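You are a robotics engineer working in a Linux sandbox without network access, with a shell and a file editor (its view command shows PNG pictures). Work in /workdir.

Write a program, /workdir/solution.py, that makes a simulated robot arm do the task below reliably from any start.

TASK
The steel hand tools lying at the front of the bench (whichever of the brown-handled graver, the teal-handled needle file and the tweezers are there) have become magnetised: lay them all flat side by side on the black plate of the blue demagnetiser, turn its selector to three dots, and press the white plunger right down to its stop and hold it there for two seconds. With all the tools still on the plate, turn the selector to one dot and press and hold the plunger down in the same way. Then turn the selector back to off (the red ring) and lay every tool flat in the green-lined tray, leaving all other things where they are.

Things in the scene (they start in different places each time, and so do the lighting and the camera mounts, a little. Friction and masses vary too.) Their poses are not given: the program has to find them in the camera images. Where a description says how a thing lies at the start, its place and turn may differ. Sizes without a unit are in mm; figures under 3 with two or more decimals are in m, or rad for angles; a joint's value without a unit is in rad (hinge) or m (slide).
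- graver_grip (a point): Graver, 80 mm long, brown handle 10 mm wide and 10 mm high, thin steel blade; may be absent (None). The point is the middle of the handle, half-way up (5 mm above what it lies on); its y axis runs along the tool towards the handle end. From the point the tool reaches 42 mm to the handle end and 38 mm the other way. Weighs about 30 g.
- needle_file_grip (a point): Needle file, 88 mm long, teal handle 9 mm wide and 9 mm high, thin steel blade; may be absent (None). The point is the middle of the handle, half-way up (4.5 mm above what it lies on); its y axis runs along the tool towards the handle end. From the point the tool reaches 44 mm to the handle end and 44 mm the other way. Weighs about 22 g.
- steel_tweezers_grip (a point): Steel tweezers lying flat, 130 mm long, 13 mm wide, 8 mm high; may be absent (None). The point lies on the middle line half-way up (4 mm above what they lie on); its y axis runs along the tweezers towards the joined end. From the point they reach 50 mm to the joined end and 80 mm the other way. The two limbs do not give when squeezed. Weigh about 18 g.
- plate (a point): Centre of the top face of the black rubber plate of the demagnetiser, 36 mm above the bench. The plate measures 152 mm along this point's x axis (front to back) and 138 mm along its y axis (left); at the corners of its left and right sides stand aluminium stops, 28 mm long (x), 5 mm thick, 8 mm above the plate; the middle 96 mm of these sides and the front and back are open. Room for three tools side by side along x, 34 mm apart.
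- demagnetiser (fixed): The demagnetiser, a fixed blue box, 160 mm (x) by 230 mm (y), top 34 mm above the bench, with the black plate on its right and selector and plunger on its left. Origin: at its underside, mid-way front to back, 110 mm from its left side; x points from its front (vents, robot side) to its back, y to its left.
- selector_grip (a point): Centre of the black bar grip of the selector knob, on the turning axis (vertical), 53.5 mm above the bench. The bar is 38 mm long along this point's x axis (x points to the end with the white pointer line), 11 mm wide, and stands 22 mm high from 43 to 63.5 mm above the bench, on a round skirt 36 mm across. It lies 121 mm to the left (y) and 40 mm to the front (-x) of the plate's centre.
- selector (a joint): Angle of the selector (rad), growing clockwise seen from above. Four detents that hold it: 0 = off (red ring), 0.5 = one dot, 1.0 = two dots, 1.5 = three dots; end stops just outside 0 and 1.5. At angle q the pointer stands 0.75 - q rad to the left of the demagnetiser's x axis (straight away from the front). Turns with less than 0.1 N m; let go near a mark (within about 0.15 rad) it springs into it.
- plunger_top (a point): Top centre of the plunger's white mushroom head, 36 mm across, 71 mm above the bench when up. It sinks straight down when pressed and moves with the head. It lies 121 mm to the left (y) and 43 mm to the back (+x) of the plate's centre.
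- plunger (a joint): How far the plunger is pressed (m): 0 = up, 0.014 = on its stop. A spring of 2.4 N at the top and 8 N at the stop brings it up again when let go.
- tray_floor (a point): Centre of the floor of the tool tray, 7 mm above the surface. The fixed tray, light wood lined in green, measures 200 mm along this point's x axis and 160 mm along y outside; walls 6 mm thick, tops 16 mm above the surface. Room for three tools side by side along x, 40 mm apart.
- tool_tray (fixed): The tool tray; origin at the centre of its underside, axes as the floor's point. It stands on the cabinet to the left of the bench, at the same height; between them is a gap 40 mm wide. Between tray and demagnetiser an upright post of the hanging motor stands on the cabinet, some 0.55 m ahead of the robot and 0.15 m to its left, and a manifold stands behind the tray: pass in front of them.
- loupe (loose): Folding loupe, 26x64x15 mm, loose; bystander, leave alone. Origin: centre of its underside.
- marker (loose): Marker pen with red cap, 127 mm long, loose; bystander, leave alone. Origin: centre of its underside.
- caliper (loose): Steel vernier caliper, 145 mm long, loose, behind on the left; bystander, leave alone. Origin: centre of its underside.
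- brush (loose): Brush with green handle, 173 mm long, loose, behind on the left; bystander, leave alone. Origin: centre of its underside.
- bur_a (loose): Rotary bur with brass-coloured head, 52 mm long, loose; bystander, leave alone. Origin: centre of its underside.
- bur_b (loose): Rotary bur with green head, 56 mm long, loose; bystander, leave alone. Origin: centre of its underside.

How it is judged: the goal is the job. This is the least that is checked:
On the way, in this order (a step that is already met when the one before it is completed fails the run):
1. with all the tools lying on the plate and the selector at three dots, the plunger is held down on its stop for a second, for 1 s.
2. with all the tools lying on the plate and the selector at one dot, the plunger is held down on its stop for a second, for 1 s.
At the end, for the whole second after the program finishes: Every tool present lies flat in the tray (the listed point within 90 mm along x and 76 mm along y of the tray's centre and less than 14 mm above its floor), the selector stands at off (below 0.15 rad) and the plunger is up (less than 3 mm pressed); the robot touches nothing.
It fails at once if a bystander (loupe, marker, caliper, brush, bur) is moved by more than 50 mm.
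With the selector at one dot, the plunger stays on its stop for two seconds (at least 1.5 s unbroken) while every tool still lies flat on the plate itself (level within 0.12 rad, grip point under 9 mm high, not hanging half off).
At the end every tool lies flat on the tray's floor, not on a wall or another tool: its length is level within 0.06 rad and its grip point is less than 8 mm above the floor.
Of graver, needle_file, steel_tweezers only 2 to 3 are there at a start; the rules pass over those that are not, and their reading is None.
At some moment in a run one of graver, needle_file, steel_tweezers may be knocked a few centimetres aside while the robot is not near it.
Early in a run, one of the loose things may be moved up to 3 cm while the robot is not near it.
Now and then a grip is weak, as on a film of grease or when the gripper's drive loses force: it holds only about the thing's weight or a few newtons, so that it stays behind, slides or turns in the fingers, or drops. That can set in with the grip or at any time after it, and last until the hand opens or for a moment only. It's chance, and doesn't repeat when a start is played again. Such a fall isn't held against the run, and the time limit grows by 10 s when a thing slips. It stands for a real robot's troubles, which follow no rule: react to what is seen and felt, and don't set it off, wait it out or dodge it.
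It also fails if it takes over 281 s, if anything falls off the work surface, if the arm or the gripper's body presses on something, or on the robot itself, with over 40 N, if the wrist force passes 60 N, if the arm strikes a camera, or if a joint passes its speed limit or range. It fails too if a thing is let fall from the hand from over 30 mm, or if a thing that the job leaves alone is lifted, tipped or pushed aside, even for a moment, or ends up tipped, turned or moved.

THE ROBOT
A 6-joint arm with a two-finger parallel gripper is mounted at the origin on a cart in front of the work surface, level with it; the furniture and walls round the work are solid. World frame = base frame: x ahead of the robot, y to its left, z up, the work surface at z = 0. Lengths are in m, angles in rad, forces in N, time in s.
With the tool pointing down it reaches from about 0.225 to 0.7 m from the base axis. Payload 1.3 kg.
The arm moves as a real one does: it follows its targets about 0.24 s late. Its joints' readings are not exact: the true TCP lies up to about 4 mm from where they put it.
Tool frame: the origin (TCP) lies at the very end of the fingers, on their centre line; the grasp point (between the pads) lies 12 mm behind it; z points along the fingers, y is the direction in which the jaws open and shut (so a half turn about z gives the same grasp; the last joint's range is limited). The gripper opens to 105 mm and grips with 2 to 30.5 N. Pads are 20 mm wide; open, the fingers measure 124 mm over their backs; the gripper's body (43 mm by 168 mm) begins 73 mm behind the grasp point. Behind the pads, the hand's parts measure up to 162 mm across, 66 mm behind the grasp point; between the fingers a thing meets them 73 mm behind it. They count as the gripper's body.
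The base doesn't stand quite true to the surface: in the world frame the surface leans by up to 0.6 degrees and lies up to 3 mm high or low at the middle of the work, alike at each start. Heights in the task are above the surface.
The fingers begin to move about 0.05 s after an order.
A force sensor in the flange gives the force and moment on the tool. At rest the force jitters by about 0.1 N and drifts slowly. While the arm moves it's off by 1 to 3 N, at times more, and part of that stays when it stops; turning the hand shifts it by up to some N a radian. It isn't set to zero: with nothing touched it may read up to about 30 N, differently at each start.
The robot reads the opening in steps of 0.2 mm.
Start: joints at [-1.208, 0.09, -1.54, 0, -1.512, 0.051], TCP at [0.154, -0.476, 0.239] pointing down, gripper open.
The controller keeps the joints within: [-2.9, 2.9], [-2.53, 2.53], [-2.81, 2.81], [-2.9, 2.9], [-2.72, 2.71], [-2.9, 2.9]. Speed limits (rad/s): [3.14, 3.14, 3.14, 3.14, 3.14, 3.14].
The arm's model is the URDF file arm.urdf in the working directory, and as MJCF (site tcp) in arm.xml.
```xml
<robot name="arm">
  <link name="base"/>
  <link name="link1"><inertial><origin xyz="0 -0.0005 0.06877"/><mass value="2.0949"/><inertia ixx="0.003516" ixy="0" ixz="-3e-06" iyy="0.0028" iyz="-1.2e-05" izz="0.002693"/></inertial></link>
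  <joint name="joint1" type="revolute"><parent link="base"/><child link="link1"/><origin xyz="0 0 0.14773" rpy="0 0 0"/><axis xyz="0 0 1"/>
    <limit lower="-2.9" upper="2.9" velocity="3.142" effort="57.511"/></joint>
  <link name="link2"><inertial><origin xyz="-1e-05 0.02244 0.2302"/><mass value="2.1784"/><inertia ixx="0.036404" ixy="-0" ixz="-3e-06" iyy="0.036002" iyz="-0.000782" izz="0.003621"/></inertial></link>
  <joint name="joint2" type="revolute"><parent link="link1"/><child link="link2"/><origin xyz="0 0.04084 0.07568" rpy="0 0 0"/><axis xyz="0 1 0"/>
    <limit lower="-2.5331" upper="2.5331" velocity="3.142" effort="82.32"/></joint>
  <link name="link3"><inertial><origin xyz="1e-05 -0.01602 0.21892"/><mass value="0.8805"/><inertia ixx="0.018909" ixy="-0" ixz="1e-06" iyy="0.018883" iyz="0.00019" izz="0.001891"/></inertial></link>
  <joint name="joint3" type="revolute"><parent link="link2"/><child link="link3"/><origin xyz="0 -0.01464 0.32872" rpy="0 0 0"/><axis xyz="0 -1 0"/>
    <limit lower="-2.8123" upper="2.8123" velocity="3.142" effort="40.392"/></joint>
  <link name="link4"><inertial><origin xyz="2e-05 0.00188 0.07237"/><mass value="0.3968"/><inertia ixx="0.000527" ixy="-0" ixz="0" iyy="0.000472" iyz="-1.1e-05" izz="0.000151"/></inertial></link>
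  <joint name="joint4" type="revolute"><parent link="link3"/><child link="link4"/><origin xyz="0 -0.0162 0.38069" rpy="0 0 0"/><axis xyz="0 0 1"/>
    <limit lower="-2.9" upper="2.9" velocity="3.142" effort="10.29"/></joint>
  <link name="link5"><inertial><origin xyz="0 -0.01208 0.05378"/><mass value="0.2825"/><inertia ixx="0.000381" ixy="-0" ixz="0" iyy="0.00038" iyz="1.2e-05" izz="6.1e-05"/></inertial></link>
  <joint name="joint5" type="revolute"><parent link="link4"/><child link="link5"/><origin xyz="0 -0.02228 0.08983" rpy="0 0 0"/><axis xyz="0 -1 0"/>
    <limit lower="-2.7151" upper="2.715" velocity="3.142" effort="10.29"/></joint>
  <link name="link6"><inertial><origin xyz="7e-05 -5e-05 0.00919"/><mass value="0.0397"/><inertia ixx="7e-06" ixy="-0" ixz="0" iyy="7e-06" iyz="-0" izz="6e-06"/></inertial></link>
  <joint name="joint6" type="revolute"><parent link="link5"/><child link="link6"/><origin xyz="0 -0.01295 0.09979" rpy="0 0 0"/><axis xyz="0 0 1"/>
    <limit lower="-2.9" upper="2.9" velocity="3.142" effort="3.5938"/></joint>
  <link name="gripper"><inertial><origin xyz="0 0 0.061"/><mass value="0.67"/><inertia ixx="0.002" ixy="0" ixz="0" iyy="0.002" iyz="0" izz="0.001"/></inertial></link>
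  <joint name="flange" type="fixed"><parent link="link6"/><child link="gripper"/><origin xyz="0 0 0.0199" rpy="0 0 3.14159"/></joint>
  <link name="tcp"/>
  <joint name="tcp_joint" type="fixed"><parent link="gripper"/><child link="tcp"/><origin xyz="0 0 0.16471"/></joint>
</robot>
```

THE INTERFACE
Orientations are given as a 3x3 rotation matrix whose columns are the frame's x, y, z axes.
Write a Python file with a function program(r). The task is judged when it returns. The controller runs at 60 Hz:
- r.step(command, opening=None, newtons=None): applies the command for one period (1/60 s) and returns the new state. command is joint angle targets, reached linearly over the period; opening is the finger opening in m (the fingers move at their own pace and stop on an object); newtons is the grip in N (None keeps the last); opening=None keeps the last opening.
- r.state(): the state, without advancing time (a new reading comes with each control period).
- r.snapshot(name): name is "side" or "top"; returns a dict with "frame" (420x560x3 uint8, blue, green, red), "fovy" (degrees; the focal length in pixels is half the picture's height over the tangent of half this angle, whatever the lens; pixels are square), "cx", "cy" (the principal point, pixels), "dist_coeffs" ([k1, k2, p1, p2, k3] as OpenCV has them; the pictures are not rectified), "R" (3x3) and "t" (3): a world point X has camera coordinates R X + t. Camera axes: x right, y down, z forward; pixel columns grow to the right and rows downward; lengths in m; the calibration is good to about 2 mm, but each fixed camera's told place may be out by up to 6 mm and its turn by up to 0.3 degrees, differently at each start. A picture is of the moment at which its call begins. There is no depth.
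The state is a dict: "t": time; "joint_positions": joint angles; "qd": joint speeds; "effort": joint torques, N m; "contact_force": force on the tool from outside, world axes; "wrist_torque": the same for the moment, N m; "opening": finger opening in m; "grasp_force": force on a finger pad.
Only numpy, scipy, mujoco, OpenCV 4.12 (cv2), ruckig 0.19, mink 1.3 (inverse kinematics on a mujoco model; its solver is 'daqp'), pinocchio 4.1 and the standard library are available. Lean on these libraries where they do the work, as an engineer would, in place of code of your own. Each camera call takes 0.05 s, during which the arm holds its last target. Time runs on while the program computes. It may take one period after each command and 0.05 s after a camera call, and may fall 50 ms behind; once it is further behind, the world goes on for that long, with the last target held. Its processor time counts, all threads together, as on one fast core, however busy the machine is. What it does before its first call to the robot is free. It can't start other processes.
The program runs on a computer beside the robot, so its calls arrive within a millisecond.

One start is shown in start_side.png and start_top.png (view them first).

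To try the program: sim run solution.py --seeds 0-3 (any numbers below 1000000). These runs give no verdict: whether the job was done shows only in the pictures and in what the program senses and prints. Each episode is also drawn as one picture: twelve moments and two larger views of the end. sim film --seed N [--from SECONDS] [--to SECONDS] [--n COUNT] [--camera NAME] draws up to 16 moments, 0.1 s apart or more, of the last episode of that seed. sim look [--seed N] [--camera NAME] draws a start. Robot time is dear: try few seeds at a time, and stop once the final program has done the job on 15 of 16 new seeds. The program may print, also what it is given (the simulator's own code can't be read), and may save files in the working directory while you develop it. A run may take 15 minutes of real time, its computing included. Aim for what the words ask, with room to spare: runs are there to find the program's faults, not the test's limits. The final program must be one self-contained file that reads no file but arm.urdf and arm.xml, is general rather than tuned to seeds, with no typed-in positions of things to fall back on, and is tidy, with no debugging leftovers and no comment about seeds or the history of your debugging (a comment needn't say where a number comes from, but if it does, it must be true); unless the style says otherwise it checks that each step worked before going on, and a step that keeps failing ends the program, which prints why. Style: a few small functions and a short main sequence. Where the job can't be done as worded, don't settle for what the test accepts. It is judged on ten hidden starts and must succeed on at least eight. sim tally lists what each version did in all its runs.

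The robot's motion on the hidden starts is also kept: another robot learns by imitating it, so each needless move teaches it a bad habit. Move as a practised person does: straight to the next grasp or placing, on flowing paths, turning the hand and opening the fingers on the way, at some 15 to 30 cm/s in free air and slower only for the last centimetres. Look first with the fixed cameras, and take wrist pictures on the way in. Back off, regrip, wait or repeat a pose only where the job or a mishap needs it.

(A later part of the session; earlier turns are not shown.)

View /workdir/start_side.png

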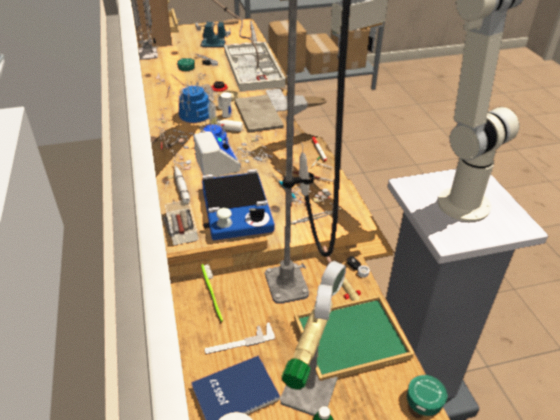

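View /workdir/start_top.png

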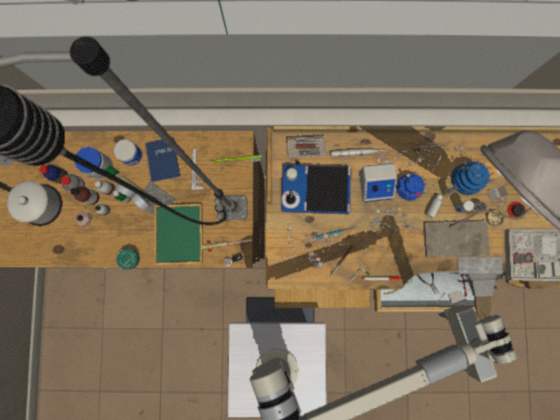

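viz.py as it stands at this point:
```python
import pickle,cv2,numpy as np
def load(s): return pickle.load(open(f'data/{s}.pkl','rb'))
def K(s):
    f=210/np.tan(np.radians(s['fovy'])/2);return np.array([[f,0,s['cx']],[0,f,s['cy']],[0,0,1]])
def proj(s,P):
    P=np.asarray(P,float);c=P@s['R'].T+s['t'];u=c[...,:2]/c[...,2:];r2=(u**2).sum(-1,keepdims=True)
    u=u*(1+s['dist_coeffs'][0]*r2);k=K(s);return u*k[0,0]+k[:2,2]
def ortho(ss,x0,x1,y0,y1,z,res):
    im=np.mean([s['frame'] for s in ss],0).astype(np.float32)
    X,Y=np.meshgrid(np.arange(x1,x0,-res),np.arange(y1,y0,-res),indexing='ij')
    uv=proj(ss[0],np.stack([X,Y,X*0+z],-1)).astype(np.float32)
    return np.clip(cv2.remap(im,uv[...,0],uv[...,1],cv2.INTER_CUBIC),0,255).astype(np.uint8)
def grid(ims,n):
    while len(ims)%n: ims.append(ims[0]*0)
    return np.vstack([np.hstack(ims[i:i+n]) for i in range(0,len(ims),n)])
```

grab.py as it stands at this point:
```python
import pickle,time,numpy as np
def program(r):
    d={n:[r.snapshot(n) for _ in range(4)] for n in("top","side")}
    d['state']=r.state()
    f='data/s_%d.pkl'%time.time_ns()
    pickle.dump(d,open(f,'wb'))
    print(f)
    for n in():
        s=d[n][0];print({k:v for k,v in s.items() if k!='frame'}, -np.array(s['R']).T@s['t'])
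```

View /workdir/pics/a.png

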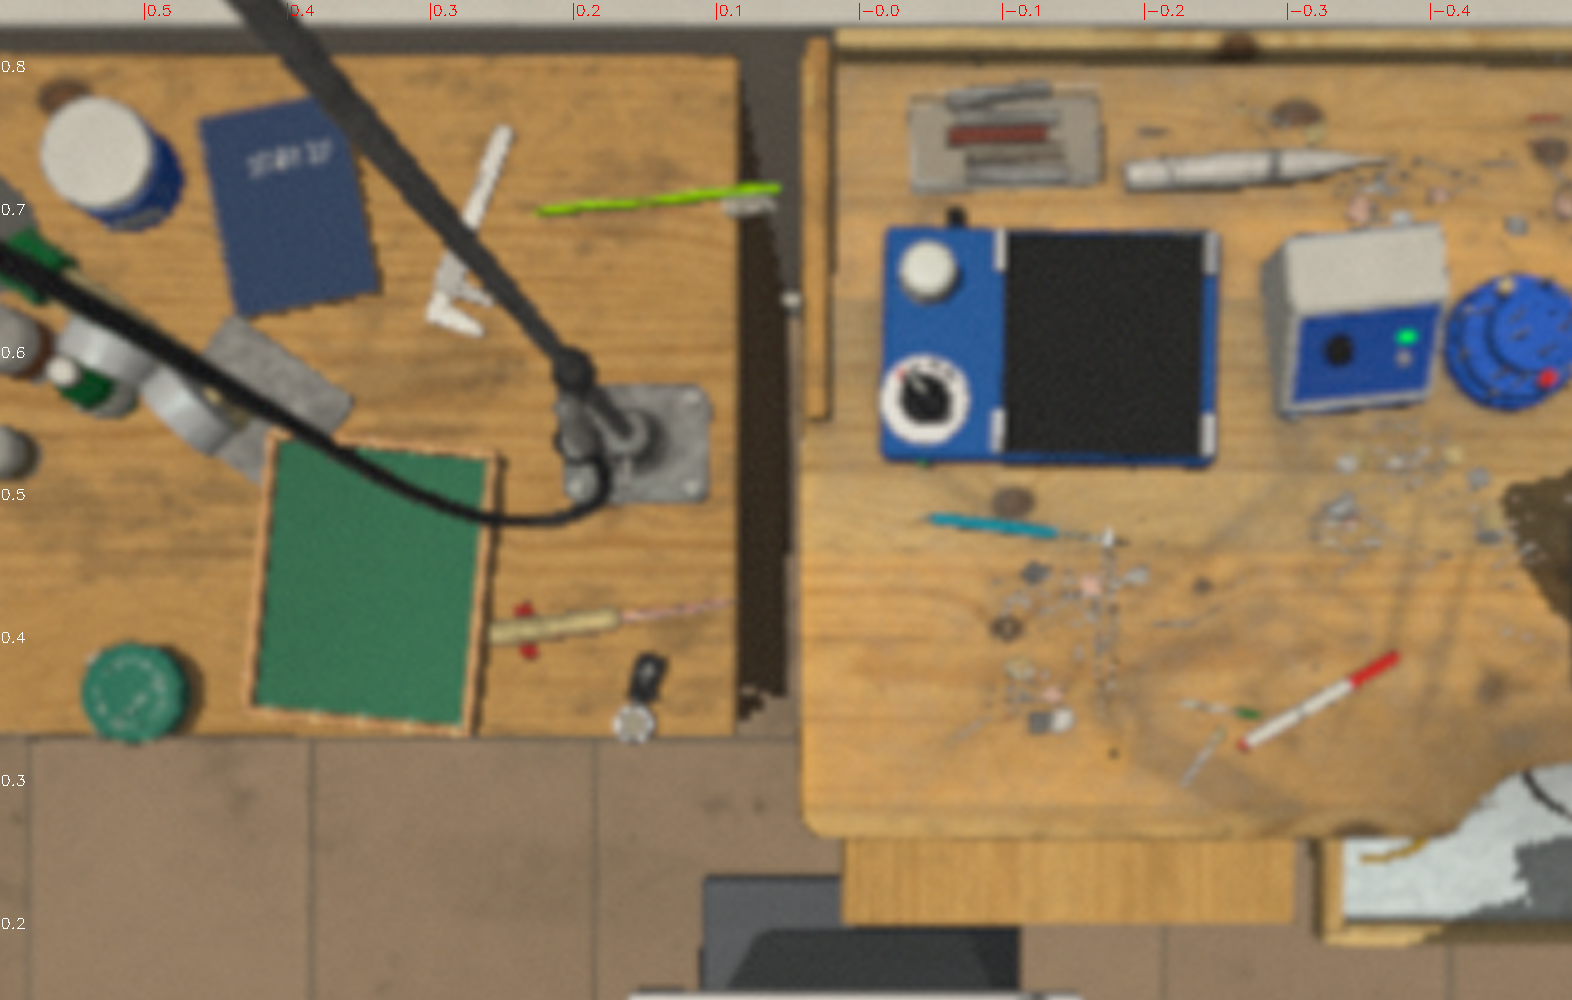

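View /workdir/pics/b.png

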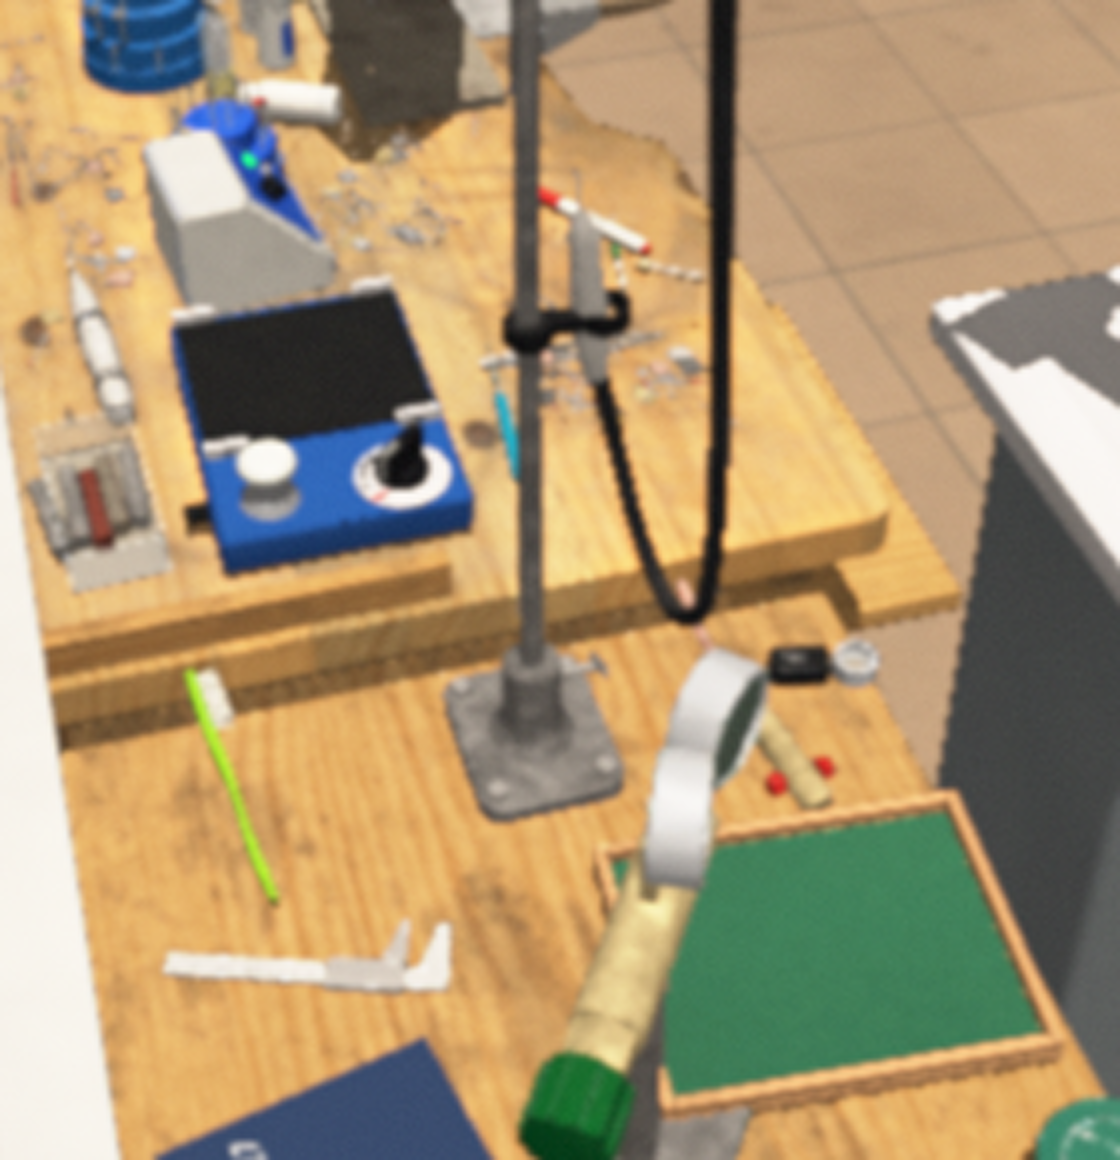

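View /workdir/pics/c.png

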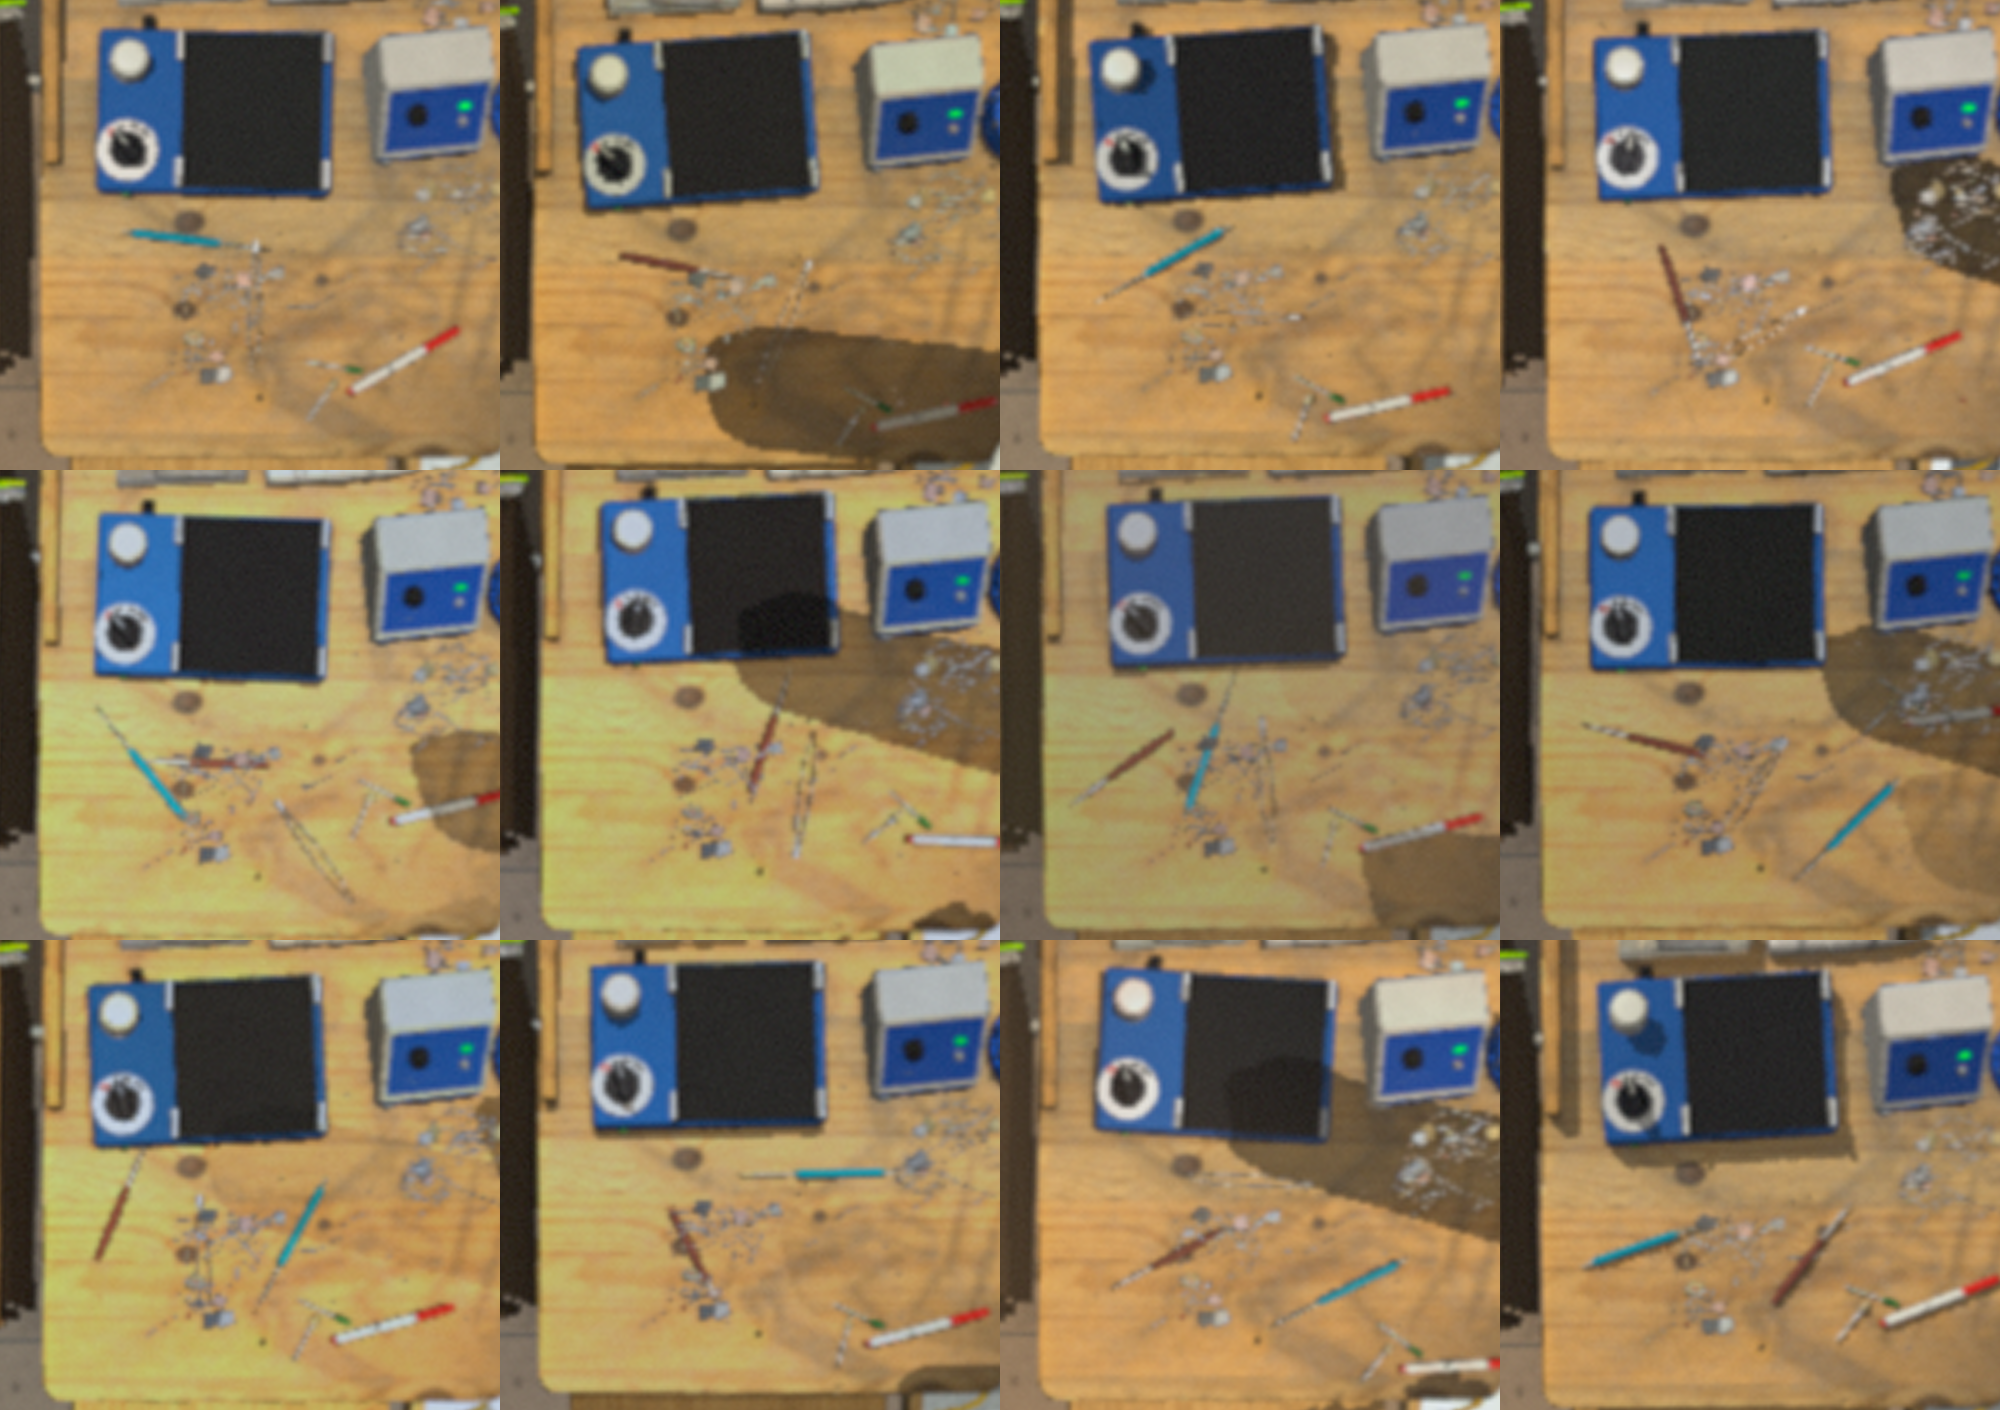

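```bash
cd /workdir; python3 - <<'E'
from viz import *
for k,rg in enumerate((range(0,6),range(6,12))):
    ims=[]
    for s in rg:
        for c in('top','side'):
            a=ortho(load(s)[c],.27,.55,-.34,.04,.004,.00076);cv2.putText(a,str(s),(5,20),0,.7,(255,255,255));ims.append(a)
    cv2.imwrite(f'pics/{"ab"[k]}.png',grid(ims,4))
d=load(0)
for c in('top','side'):
    f=np.array([s['frame'] for s in d[c]],float);print(f.std(0,ddof=1).mean((0,1)),f.mean((1,2,3)), [s['t'] for s in d[c]])
cv2.imwrite('pics/c.png',grid([cv2.resize(load(s)['top'][0]['frame'][200:300,270:400],None,fx=7,fy=7,interpolation=cv2.INTER_NEAREST) for s in (0,4,5,3)],2))
E
```

View /workdir/pics/a.png

View /workdir/pics/b.png

View /workdir/pics/c.png

```text
[2.04488988 1.8540628  1.8395744 ] [120.41530187 120.41524376 120.4093254  120.41061083] [array([-0.01489629,  0.51414911,  1.32101615]), array([-0.01489629,  0.51414911,  1.32101615]), array([-0.01489629,  0.51414911,  1.32101615]), array([-0.01489629,  0.51414911,  1.32101615])]
[1.72442326 1.6245139  1.4673339 ] [143.99087018 143.99018282 143.98599632 143.99137472] [array([ 0.48384375, -0.0061188 ,  1.4378522 ]), array([ 0.48384375, -0.0061188 ,  1.4378522 ]), array([ 0.48384375, -0.0061188 ,  1.4378522 ]), array([ 0.48384375, -0.0061188 ,  1.4378522 ])]
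```

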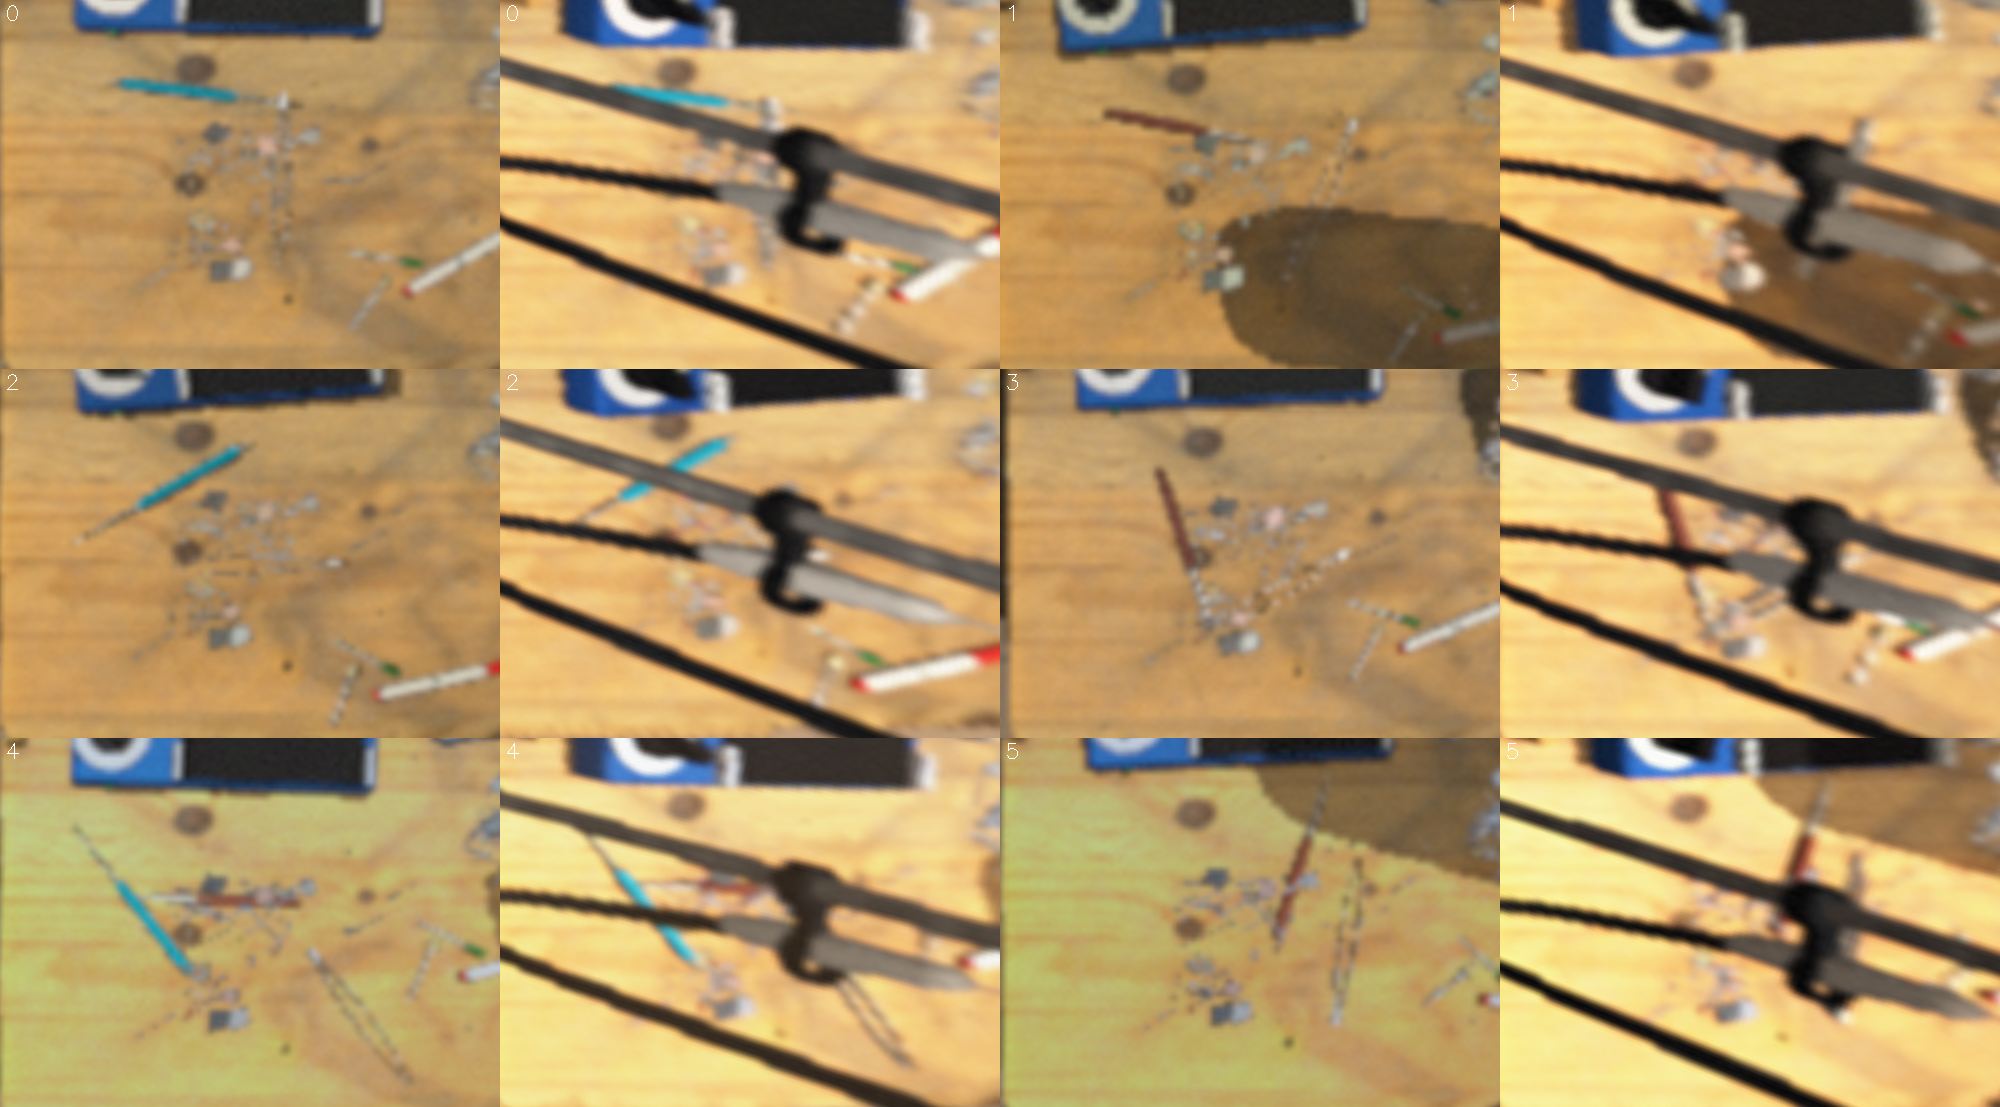

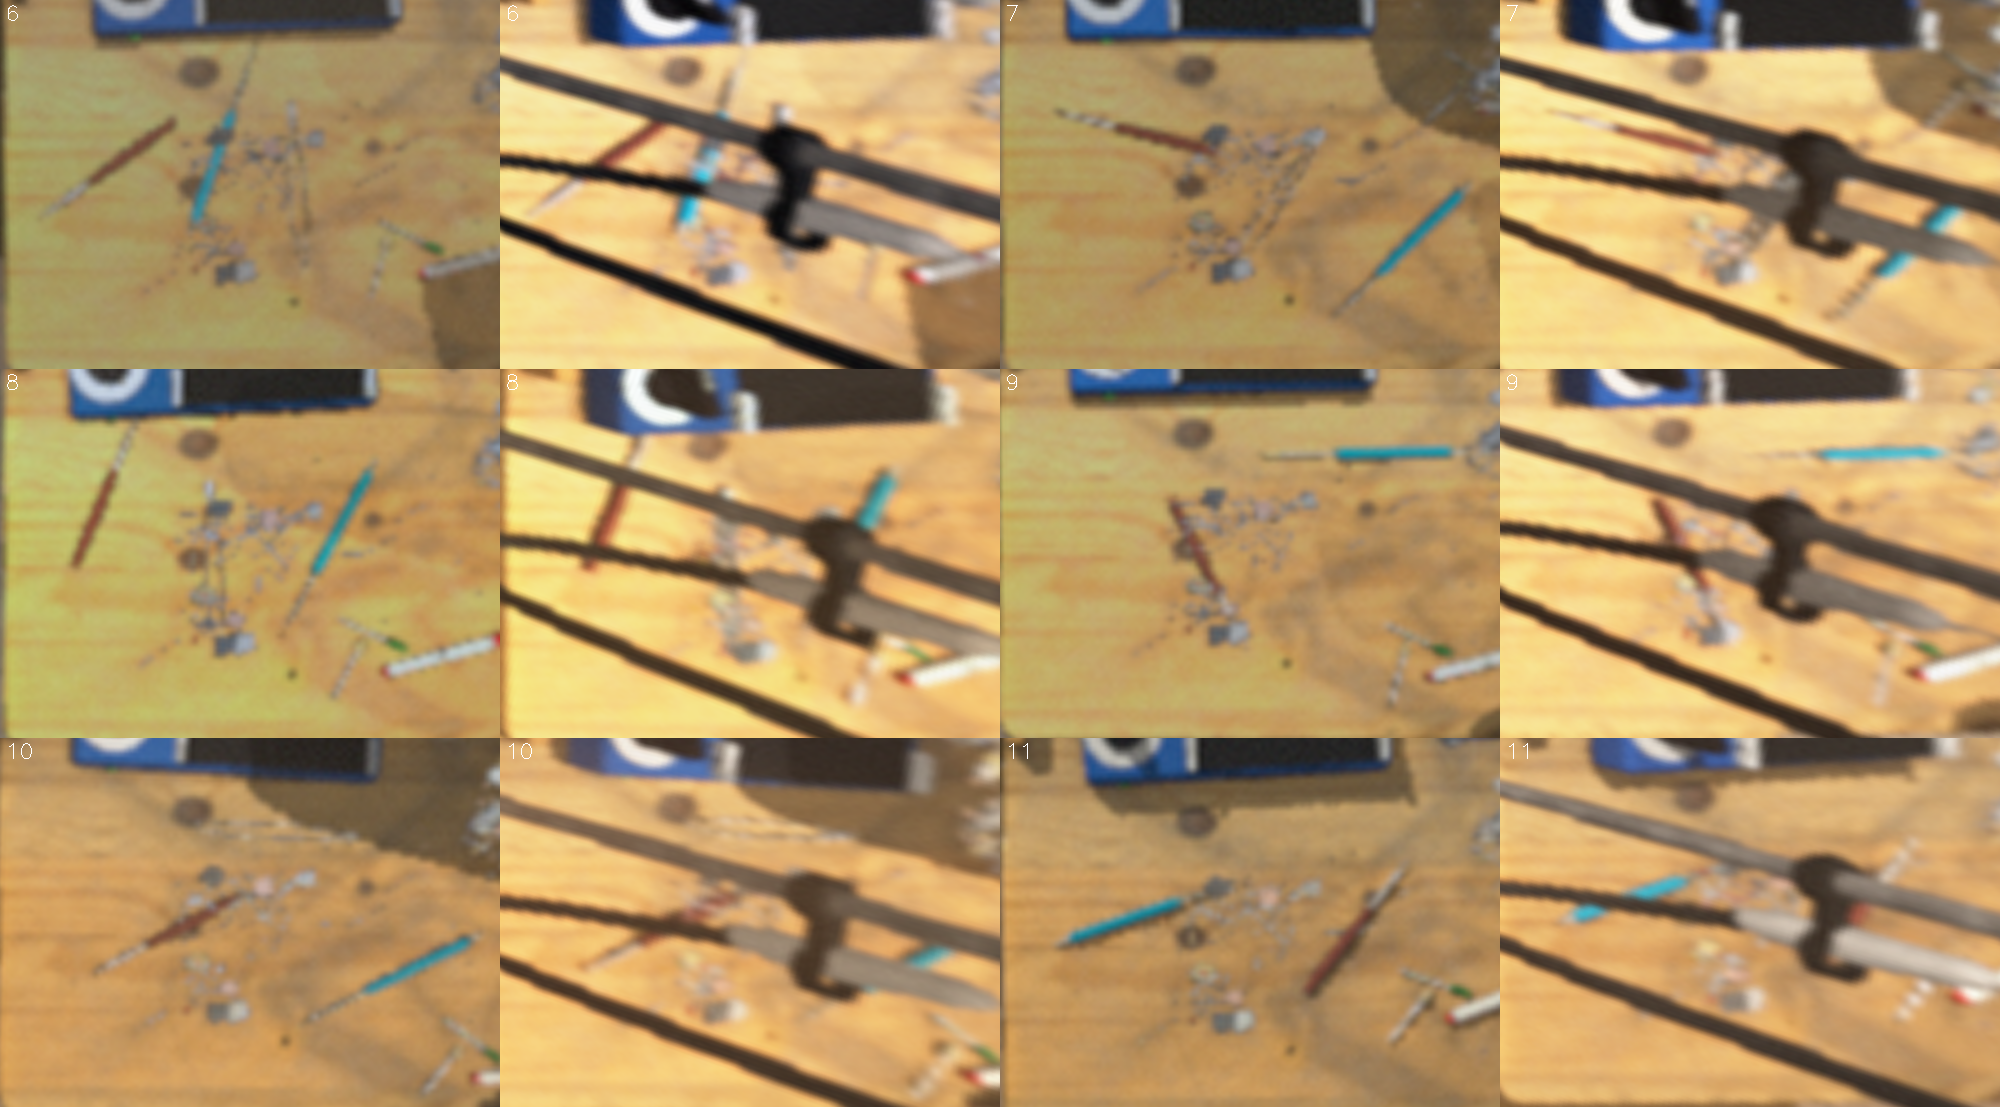

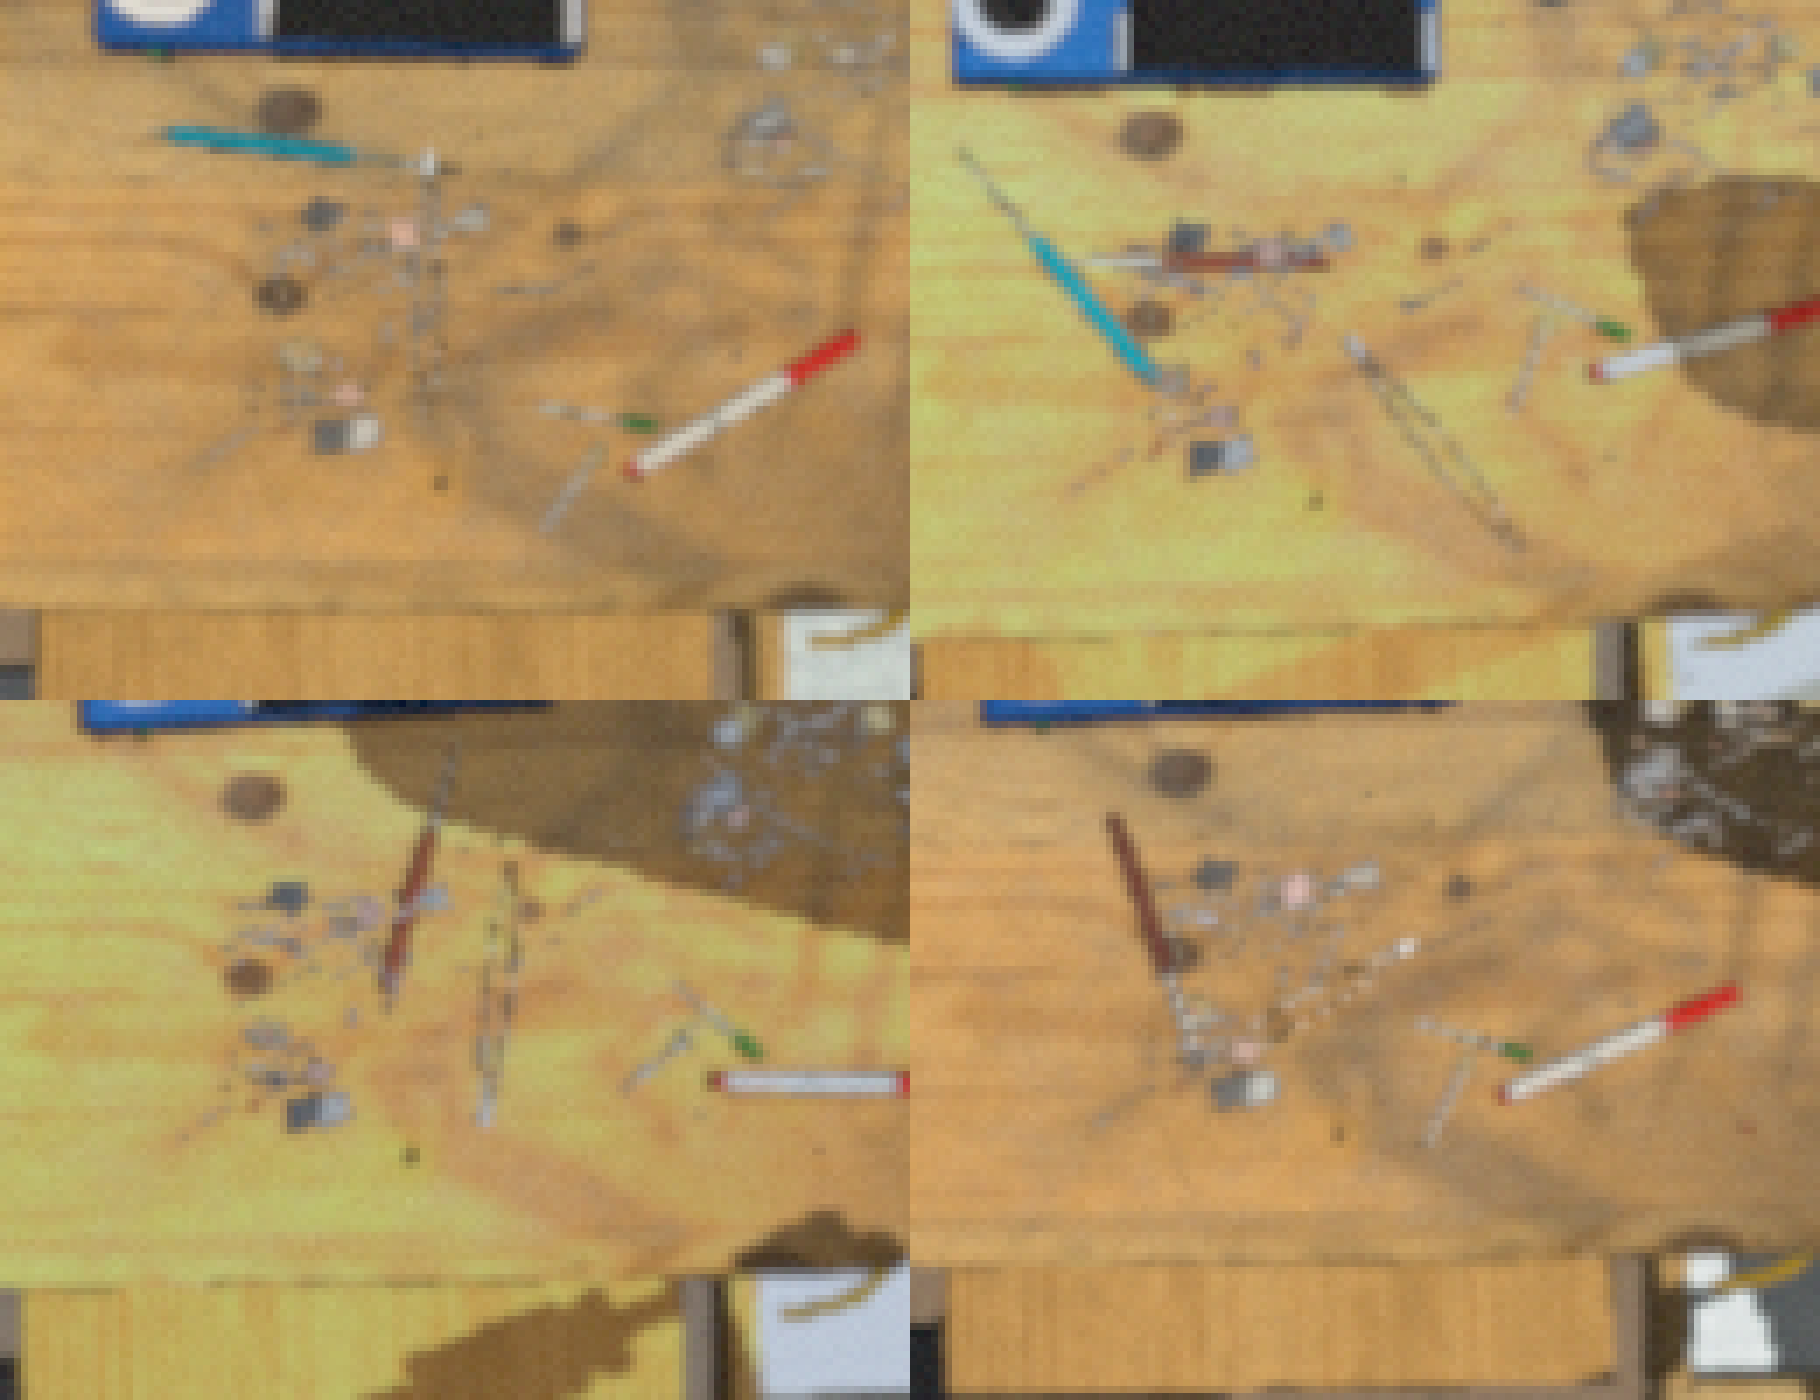

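```bash
cd /workdir; sed -i 's/for _ in range(4)\]/for _ in range(6 if n=="top" else 1)]/' grab.py; sim run grab.py --seeds 24-71 > grab.log; python3 - <<'E'
import re,os
t=open('grab.log').read()
for s,f in re.findall(r'seed (\d+):.*?(data/s_\d+.pkl)',t,re.S): os.rename(f,f'data/{s}.pkl')
from viz import *
from scipy.ndimage import median_filter
ims=[]
for s in range(12):
    d=load(s);im=np.mean([x['frame'] for x in d['top']],0)
    b=im[...,0];w=(im[...,1]+im[...,2])/2
    c=b/w; g=c-median_filter(c,9)
    ss=[dict(d['top'][0],frame=np.dstack([g*1200+40]*3))]
    a=ortho(ss,.27,.55,-.34,.04,.004,.00076);cv2.putText(a,str(s),(5,20),0,.7,(0,255,255));ims.append(a)
cv2.imwrite('pics/a.png',grid(ims,4))
d=load(0)
cv2.imwrite('pics/b.png',np.hstack([cv2.resize(d['top'][0]['frame'][20:300,0:280],None,fx=3.5,fy=3.5,interpolation=cv2.INTER_CUBIC),cv2.resize(d['side'][0]['frame'][120:400,180:460],None,fx=3.5,fy=3.5,interpolation=cv2.INTER_CUBIC)]))
E
```

View /workdir/pics/a.png

View /workdir/pics/b.png

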